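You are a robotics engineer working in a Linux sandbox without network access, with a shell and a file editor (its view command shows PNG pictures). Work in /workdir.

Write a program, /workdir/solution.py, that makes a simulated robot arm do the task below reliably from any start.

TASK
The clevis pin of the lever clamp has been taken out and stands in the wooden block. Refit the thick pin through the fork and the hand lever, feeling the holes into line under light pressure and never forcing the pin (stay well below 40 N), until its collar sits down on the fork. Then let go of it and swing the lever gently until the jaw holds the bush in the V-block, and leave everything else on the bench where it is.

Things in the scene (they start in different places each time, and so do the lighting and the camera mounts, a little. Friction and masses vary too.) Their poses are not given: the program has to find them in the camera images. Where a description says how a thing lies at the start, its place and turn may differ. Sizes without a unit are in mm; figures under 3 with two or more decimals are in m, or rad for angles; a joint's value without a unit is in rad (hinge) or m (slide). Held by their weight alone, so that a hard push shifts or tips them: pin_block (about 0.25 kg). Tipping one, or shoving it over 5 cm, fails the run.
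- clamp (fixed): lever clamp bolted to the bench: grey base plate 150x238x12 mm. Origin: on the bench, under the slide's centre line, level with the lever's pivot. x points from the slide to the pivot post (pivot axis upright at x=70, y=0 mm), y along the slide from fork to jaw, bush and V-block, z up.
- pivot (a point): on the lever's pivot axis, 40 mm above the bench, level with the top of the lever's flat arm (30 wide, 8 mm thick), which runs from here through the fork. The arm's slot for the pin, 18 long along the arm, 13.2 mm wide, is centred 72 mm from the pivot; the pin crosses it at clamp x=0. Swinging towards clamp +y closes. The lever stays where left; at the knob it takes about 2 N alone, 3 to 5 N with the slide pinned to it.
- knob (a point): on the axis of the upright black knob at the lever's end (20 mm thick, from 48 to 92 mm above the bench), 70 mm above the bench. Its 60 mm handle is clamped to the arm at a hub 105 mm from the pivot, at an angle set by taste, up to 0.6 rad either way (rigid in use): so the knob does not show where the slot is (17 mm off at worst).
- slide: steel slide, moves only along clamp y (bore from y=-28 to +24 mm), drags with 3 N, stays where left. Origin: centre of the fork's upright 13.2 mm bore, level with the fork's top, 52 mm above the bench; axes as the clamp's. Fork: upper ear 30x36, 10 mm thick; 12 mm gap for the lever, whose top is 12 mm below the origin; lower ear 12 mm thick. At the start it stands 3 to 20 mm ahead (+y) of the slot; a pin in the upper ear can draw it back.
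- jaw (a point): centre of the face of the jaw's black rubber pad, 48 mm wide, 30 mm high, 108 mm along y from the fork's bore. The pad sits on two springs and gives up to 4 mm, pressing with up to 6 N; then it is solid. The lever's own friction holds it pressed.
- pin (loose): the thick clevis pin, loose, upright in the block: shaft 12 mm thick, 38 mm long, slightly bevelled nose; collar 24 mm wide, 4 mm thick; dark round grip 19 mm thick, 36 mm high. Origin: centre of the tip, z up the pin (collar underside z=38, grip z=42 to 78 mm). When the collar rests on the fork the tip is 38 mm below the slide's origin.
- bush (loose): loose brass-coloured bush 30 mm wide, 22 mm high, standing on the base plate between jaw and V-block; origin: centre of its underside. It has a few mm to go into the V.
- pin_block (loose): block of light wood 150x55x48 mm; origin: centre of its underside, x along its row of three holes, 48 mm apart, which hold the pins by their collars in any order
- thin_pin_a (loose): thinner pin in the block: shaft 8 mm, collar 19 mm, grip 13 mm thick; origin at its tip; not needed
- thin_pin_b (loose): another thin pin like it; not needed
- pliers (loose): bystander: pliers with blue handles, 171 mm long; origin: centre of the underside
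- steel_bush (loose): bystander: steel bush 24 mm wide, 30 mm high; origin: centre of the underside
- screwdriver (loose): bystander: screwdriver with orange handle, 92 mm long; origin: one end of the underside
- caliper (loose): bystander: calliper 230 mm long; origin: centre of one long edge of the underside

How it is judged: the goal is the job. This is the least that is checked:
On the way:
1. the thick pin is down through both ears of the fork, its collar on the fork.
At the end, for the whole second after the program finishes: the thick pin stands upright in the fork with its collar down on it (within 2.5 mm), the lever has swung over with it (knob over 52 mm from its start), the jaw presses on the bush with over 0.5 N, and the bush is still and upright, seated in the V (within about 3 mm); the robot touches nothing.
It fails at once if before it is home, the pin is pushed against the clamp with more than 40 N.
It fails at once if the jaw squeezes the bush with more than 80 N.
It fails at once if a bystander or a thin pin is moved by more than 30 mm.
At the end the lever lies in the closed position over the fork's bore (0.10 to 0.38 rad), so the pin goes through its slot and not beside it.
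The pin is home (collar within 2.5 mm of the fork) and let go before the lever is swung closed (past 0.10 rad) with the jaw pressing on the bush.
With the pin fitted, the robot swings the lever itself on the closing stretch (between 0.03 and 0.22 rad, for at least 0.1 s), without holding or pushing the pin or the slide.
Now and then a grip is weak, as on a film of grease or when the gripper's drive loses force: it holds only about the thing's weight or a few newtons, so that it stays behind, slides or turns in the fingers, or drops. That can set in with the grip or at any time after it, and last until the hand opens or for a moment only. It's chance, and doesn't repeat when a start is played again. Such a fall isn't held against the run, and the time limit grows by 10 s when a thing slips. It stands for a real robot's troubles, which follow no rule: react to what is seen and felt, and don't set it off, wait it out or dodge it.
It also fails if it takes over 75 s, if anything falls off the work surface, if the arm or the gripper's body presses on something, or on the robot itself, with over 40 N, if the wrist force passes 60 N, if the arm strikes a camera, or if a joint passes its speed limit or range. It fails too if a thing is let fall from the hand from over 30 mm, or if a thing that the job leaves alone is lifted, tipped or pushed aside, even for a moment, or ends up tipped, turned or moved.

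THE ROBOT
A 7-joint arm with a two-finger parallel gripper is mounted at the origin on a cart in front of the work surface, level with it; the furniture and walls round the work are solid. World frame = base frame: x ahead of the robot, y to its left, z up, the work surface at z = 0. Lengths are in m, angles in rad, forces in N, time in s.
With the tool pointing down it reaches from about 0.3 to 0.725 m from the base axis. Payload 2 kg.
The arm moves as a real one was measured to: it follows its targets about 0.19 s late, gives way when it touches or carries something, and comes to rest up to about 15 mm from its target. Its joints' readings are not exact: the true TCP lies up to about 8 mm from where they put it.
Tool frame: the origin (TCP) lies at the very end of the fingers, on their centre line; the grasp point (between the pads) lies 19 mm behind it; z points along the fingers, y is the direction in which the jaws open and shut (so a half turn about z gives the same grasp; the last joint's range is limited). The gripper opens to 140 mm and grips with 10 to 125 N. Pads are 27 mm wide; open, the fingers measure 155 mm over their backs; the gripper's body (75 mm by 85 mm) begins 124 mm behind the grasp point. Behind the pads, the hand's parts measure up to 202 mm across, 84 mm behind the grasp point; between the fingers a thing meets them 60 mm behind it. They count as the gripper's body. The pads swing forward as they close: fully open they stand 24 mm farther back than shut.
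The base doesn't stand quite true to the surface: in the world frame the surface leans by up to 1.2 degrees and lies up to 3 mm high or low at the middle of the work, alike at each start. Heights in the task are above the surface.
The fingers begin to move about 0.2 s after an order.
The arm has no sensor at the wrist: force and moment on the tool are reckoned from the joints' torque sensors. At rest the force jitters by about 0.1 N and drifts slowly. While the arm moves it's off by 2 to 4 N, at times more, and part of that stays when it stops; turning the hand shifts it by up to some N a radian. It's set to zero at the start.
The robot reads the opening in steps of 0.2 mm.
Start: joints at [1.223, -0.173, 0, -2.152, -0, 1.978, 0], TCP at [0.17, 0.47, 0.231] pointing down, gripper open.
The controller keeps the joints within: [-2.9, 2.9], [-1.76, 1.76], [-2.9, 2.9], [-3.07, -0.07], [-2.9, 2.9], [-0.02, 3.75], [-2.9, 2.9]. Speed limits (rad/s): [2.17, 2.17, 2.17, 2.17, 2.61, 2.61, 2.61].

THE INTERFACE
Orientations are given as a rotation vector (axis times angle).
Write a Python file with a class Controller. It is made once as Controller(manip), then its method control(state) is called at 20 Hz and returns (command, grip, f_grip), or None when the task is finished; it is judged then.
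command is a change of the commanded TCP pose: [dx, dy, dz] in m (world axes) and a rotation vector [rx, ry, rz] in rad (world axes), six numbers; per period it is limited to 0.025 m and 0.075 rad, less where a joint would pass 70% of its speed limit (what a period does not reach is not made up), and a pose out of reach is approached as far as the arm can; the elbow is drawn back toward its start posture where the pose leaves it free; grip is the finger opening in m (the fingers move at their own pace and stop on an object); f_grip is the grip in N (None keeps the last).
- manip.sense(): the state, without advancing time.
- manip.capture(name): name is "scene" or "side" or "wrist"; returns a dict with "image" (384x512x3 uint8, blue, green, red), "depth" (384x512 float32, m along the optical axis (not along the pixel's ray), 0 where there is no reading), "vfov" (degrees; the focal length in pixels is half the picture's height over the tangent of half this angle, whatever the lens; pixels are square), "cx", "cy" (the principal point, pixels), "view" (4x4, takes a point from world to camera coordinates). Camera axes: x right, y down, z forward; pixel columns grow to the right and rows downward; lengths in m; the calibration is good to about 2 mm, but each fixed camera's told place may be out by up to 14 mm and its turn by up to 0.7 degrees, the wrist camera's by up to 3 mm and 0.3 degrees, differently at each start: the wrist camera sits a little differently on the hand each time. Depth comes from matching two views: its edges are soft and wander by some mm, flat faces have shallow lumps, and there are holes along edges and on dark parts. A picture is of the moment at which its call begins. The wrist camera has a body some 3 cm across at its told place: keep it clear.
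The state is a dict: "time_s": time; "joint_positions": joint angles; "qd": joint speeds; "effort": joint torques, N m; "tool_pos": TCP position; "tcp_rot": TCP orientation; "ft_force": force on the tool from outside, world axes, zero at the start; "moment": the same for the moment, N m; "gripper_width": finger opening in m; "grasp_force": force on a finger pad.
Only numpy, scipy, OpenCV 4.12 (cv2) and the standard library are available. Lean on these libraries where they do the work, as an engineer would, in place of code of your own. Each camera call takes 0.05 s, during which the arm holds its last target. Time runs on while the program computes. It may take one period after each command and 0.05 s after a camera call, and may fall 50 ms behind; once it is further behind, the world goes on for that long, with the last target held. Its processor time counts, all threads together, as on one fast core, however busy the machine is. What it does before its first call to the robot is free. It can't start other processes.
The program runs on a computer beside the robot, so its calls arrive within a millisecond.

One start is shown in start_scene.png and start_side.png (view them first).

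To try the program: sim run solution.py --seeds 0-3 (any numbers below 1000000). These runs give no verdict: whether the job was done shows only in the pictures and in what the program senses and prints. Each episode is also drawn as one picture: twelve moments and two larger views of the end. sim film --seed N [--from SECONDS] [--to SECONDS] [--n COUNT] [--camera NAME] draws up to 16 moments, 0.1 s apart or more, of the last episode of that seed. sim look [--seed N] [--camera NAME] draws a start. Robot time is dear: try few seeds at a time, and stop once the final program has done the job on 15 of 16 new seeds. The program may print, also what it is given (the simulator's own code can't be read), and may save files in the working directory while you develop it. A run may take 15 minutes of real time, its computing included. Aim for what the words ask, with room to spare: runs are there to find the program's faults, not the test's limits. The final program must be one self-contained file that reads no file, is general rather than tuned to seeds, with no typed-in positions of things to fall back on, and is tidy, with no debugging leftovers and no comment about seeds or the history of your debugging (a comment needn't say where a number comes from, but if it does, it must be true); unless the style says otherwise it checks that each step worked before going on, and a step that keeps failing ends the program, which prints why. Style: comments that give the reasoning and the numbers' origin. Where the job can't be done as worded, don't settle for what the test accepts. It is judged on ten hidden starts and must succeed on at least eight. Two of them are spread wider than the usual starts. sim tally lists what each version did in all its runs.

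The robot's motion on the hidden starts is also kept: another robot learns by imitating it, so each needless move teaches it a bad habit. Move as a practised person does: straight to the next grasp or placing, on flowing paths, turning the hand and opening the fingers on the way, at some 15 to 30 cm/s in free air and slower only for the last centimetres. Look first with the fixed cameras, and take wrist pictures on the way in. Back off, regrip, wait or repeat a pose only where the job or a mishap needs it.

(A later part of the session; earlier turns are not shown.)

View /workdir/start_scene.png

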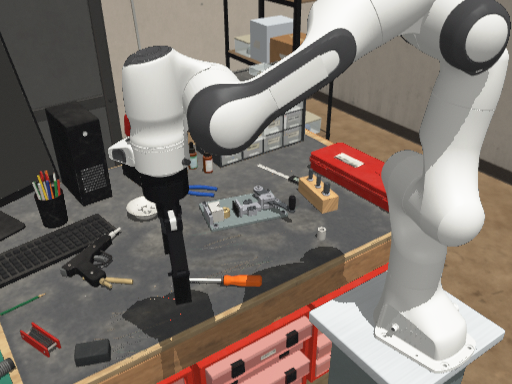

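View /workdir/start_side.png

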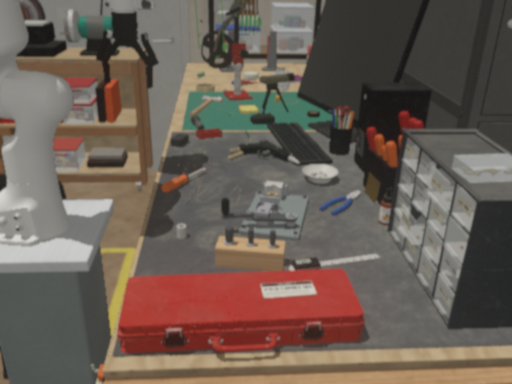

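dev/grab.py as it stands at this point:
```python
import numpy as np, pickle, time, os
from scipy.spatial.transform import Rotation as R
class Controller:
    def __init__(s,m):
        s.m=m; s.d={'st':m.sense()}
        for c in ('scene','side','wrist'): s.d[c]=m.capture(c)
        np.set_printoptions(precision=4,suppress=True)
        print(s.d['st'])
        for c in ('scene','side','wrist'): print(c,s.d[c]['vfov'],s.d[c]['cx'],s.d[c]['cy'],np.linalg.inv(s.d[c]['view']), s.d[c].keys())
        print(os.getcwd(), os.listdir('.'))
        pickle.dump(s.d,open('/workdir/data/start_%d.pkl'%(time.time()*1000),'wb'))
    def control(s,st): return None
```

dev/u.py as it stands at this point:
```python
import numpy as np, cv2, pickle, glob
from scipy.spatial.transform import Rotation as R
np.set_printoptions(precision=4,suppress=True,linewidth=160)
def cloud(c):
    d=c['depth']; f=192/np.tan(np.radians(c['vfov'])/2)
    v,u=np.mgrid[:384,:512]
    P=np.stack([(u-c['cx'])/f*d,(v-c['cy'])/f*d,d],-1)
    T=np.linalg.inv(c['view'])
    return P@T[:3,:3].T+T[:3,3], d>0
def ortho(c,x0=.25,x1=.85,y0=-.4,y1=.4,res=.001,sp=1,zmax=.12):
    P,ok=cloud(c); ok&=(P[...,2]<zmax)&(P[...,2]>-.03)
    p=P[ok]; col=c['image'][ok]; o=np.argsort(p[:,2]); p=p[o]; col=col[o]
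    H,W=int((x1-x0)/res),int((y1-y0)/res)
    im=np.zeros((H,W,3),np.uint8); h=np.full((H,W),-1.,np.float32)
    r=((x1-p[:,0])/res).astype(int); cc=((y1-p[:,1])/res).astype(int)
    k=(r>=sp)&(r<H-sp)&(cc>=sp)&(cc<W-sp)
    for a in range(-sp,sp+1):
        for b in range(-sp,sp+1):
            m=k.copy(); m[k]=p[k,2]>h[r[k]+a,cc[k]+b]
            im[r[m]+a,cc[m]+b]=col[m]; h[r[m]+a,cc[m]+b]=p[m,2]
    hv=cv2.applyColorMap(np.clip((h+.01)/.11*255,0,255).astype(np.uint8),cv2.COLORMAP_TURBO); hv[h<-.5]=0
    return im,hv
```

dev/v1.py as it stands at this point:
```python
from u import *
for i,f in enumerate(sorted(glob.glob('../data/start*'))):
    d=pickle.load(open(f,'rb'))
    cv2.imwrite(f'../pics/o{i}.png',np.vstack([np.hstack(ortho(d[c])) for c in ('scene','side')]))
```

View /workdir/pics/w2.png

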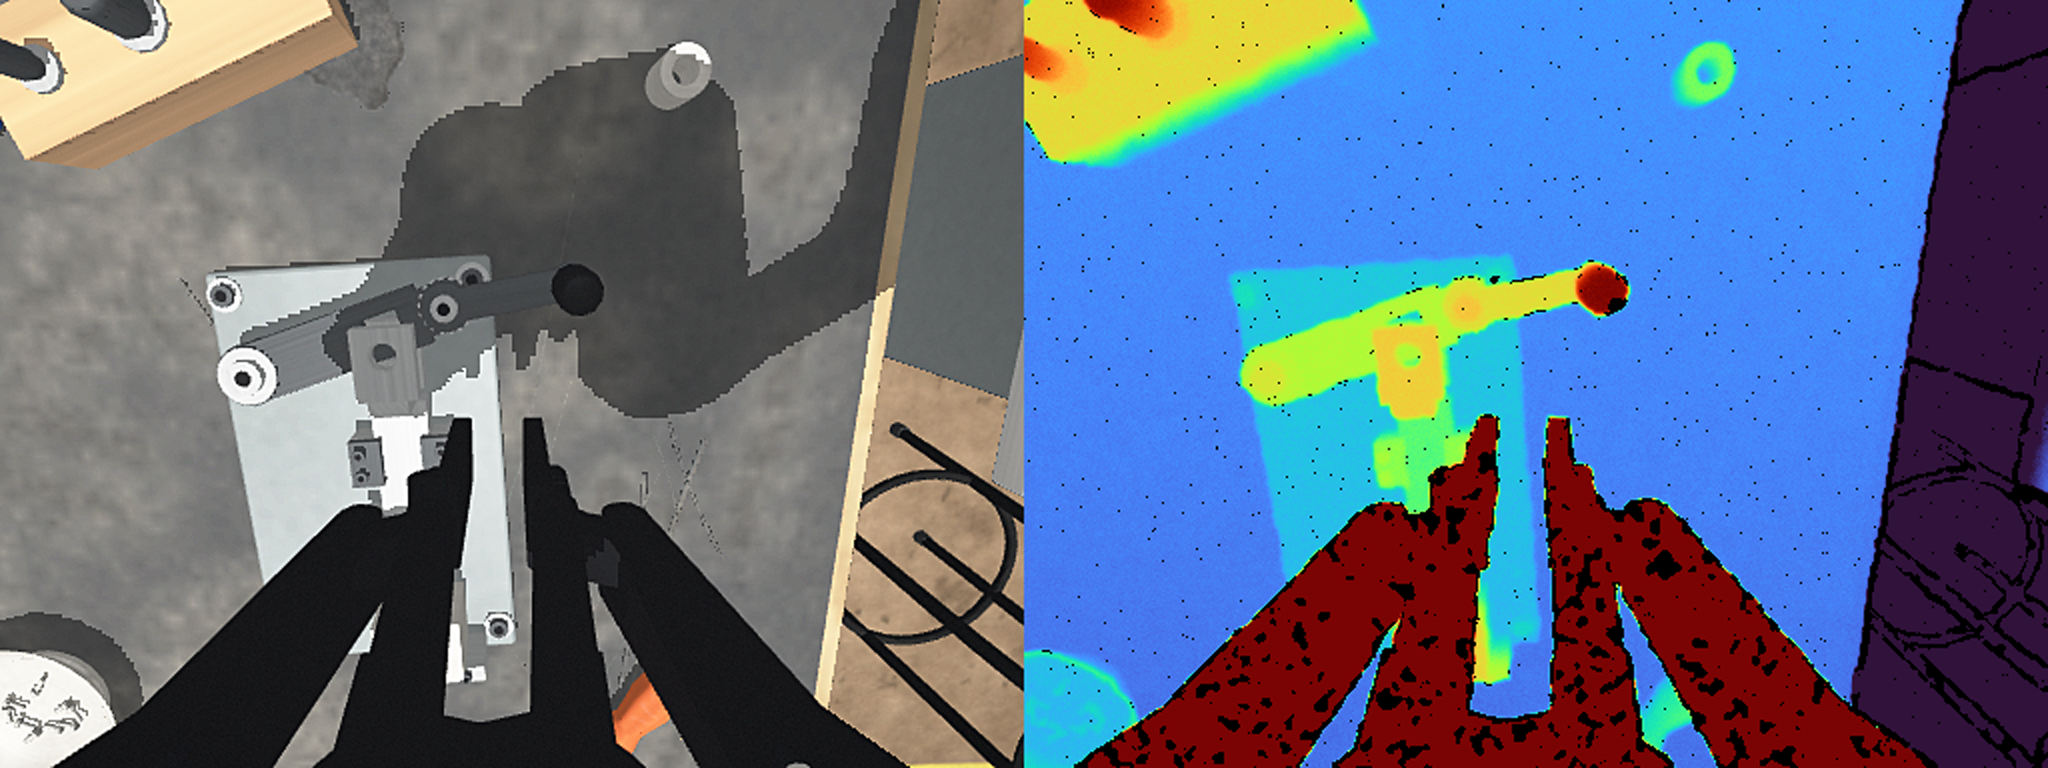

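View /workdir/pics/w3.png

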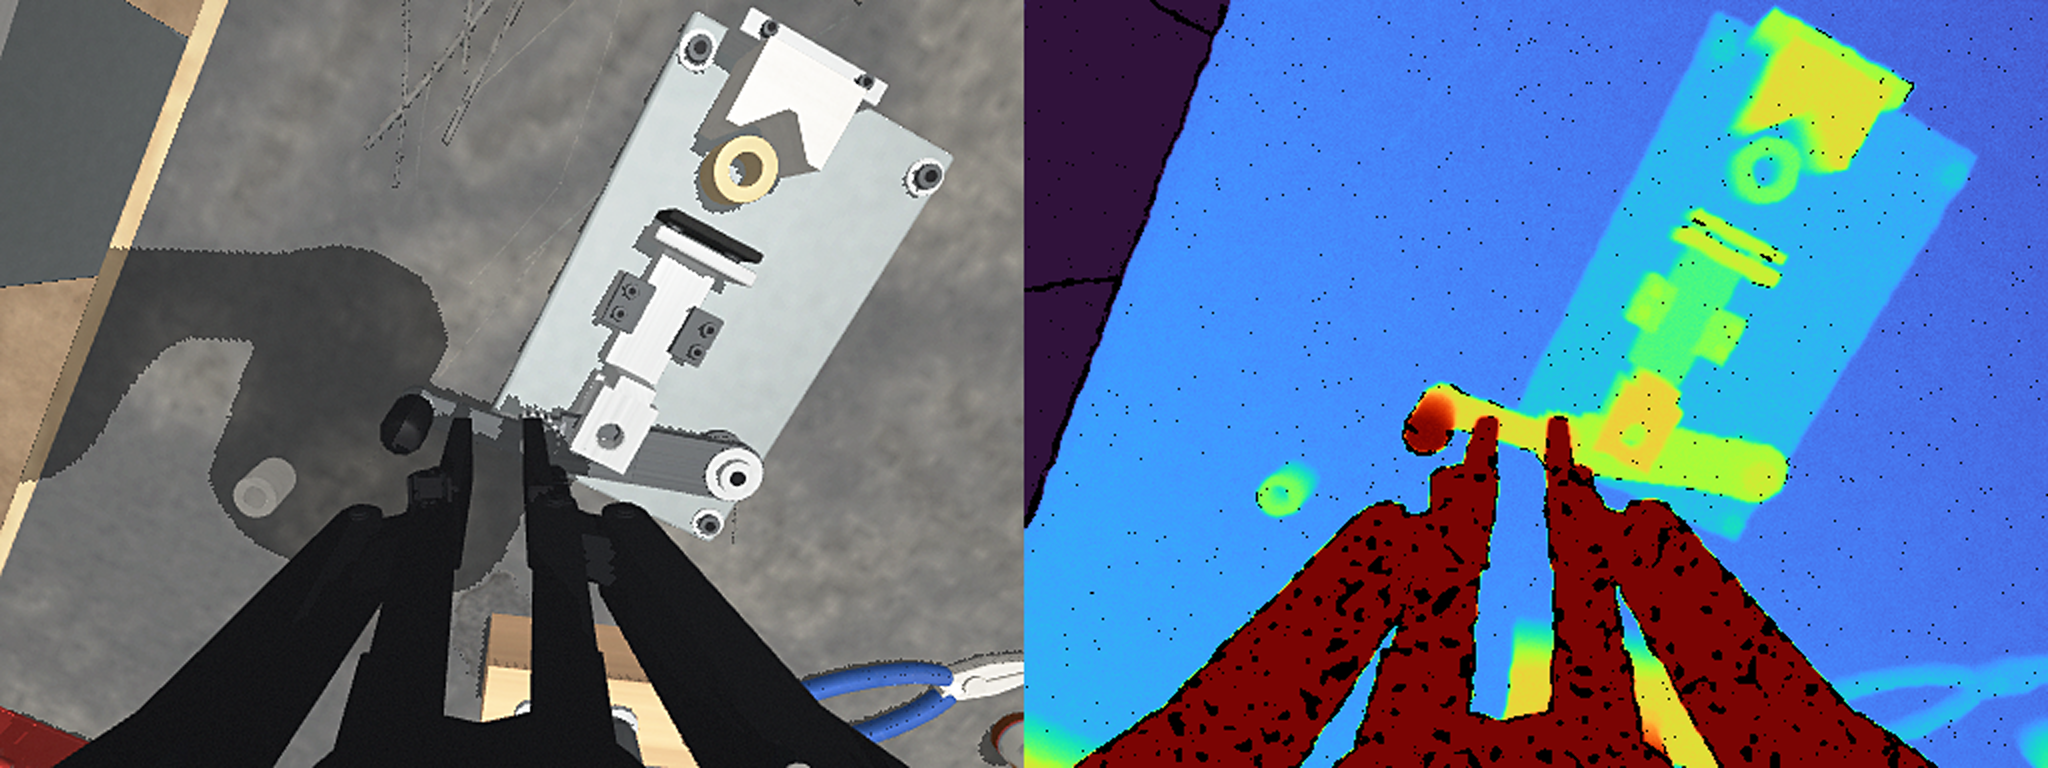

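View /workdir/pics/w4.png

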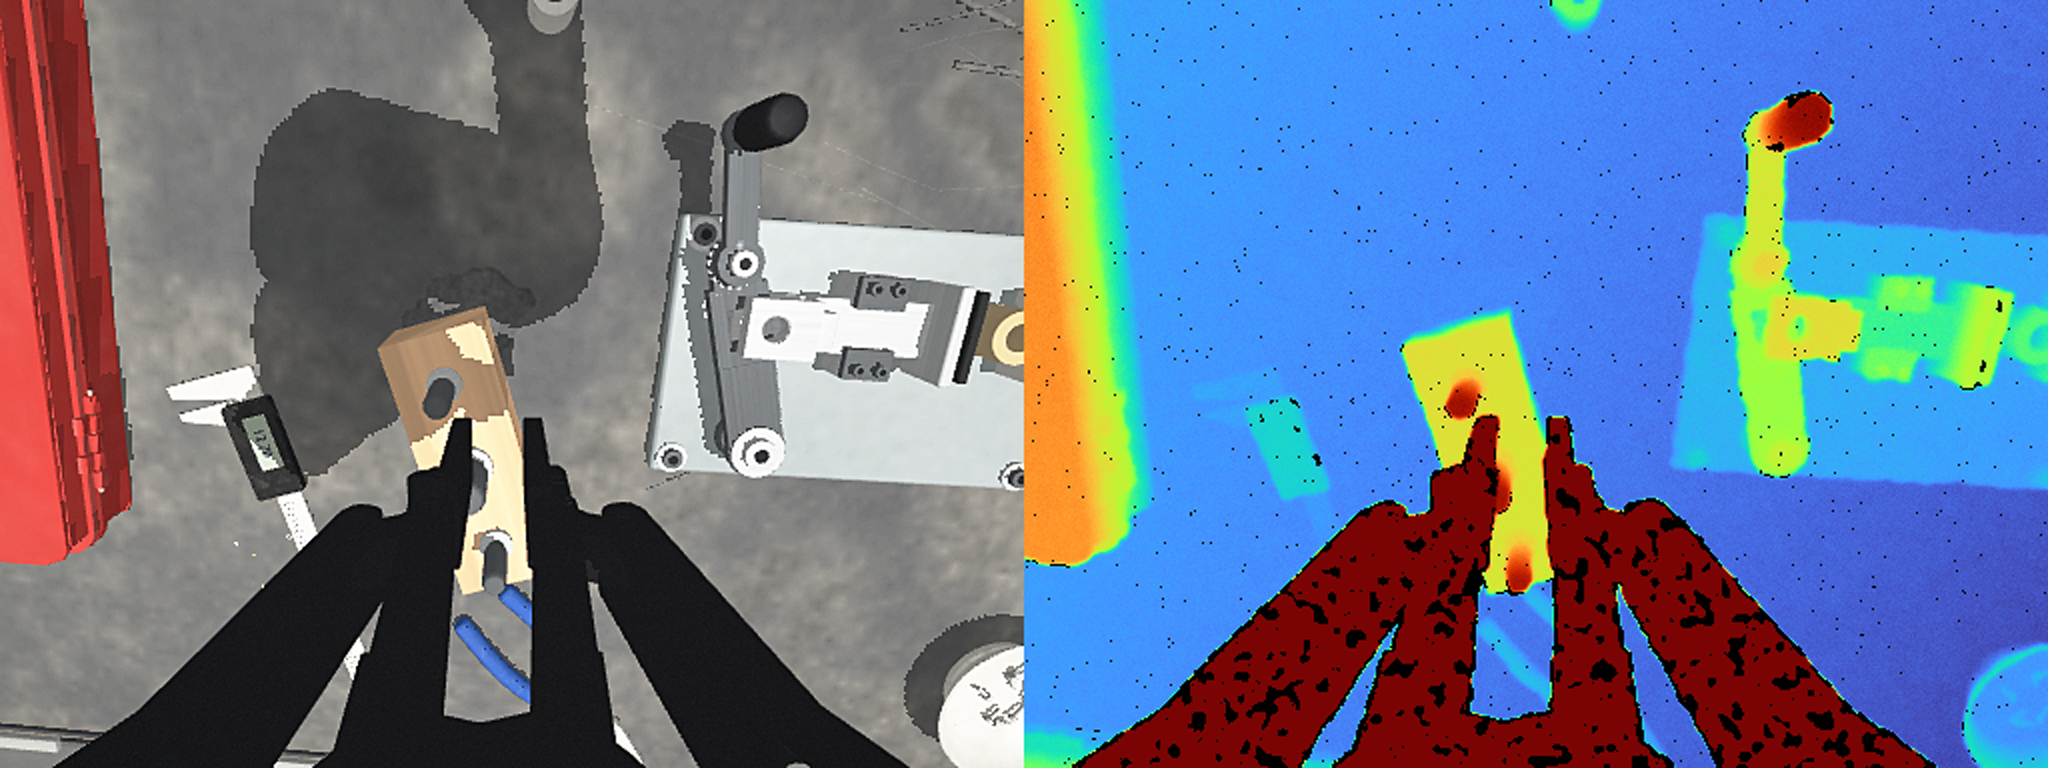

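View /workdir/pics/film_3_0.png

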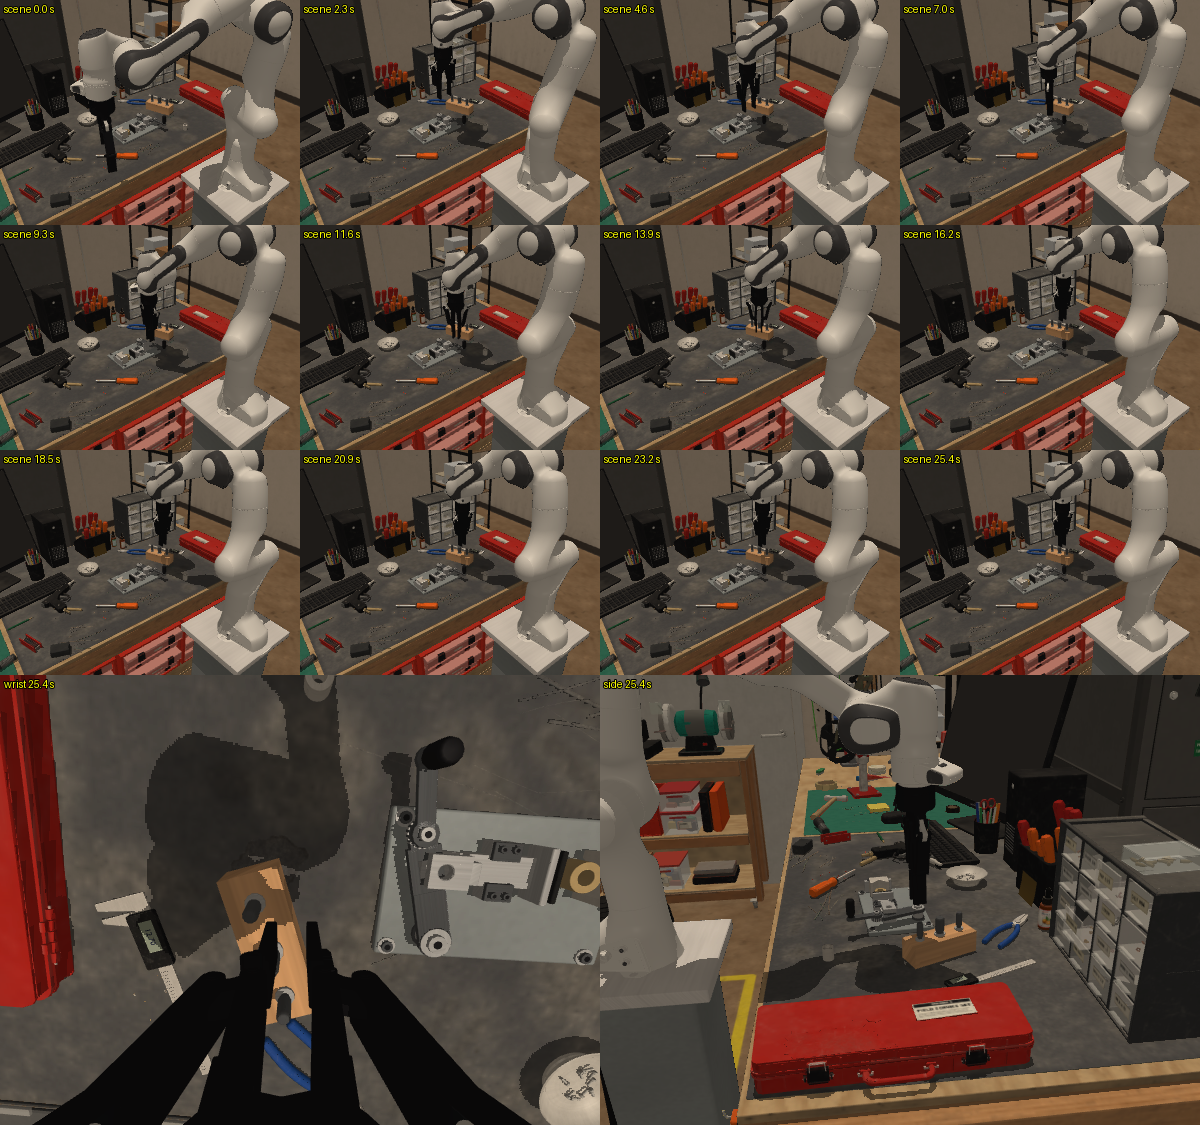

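```bash
cd /workdir; sed -i '/print(/d;/for c in (.scene.,.side.,.wrist.): print/d' dev/grab.py; sim run dev/grab.py --seeds 2-15 | tail -2; cd dev; cat > v3.py <<'E'
from u import *
fs=sorted(glob.glob('../data/start*'))
ims=[]
for f in fs:
    d=pickle.load(open(f,'rb'))
    ims.append(np.hstack([d['scene']['image'][130:300,120:380],d['side']['image'][140:310,130:390]]))
ims=[np.hstack(ims[i:i+3]) if i+3<=len(ims) else np.hstack([ims[i]]*3) for i in range(0,len(ims),3)]
cv2.imwrite('../pics/starts.png',cv2.resize(np.vstack(ims),None,fx=1.3,fy=1.3,interpolation=cv2.INTER_CUBIC))
E
python3 v3.py
```

View /workdir/pics/starts.png

```text
  peaks (forces smoothed over 0.04 s; joint_speed as a share of its limit): {'wrist_N': 0.04, 'joint_speed': 0.0}
14 run
```

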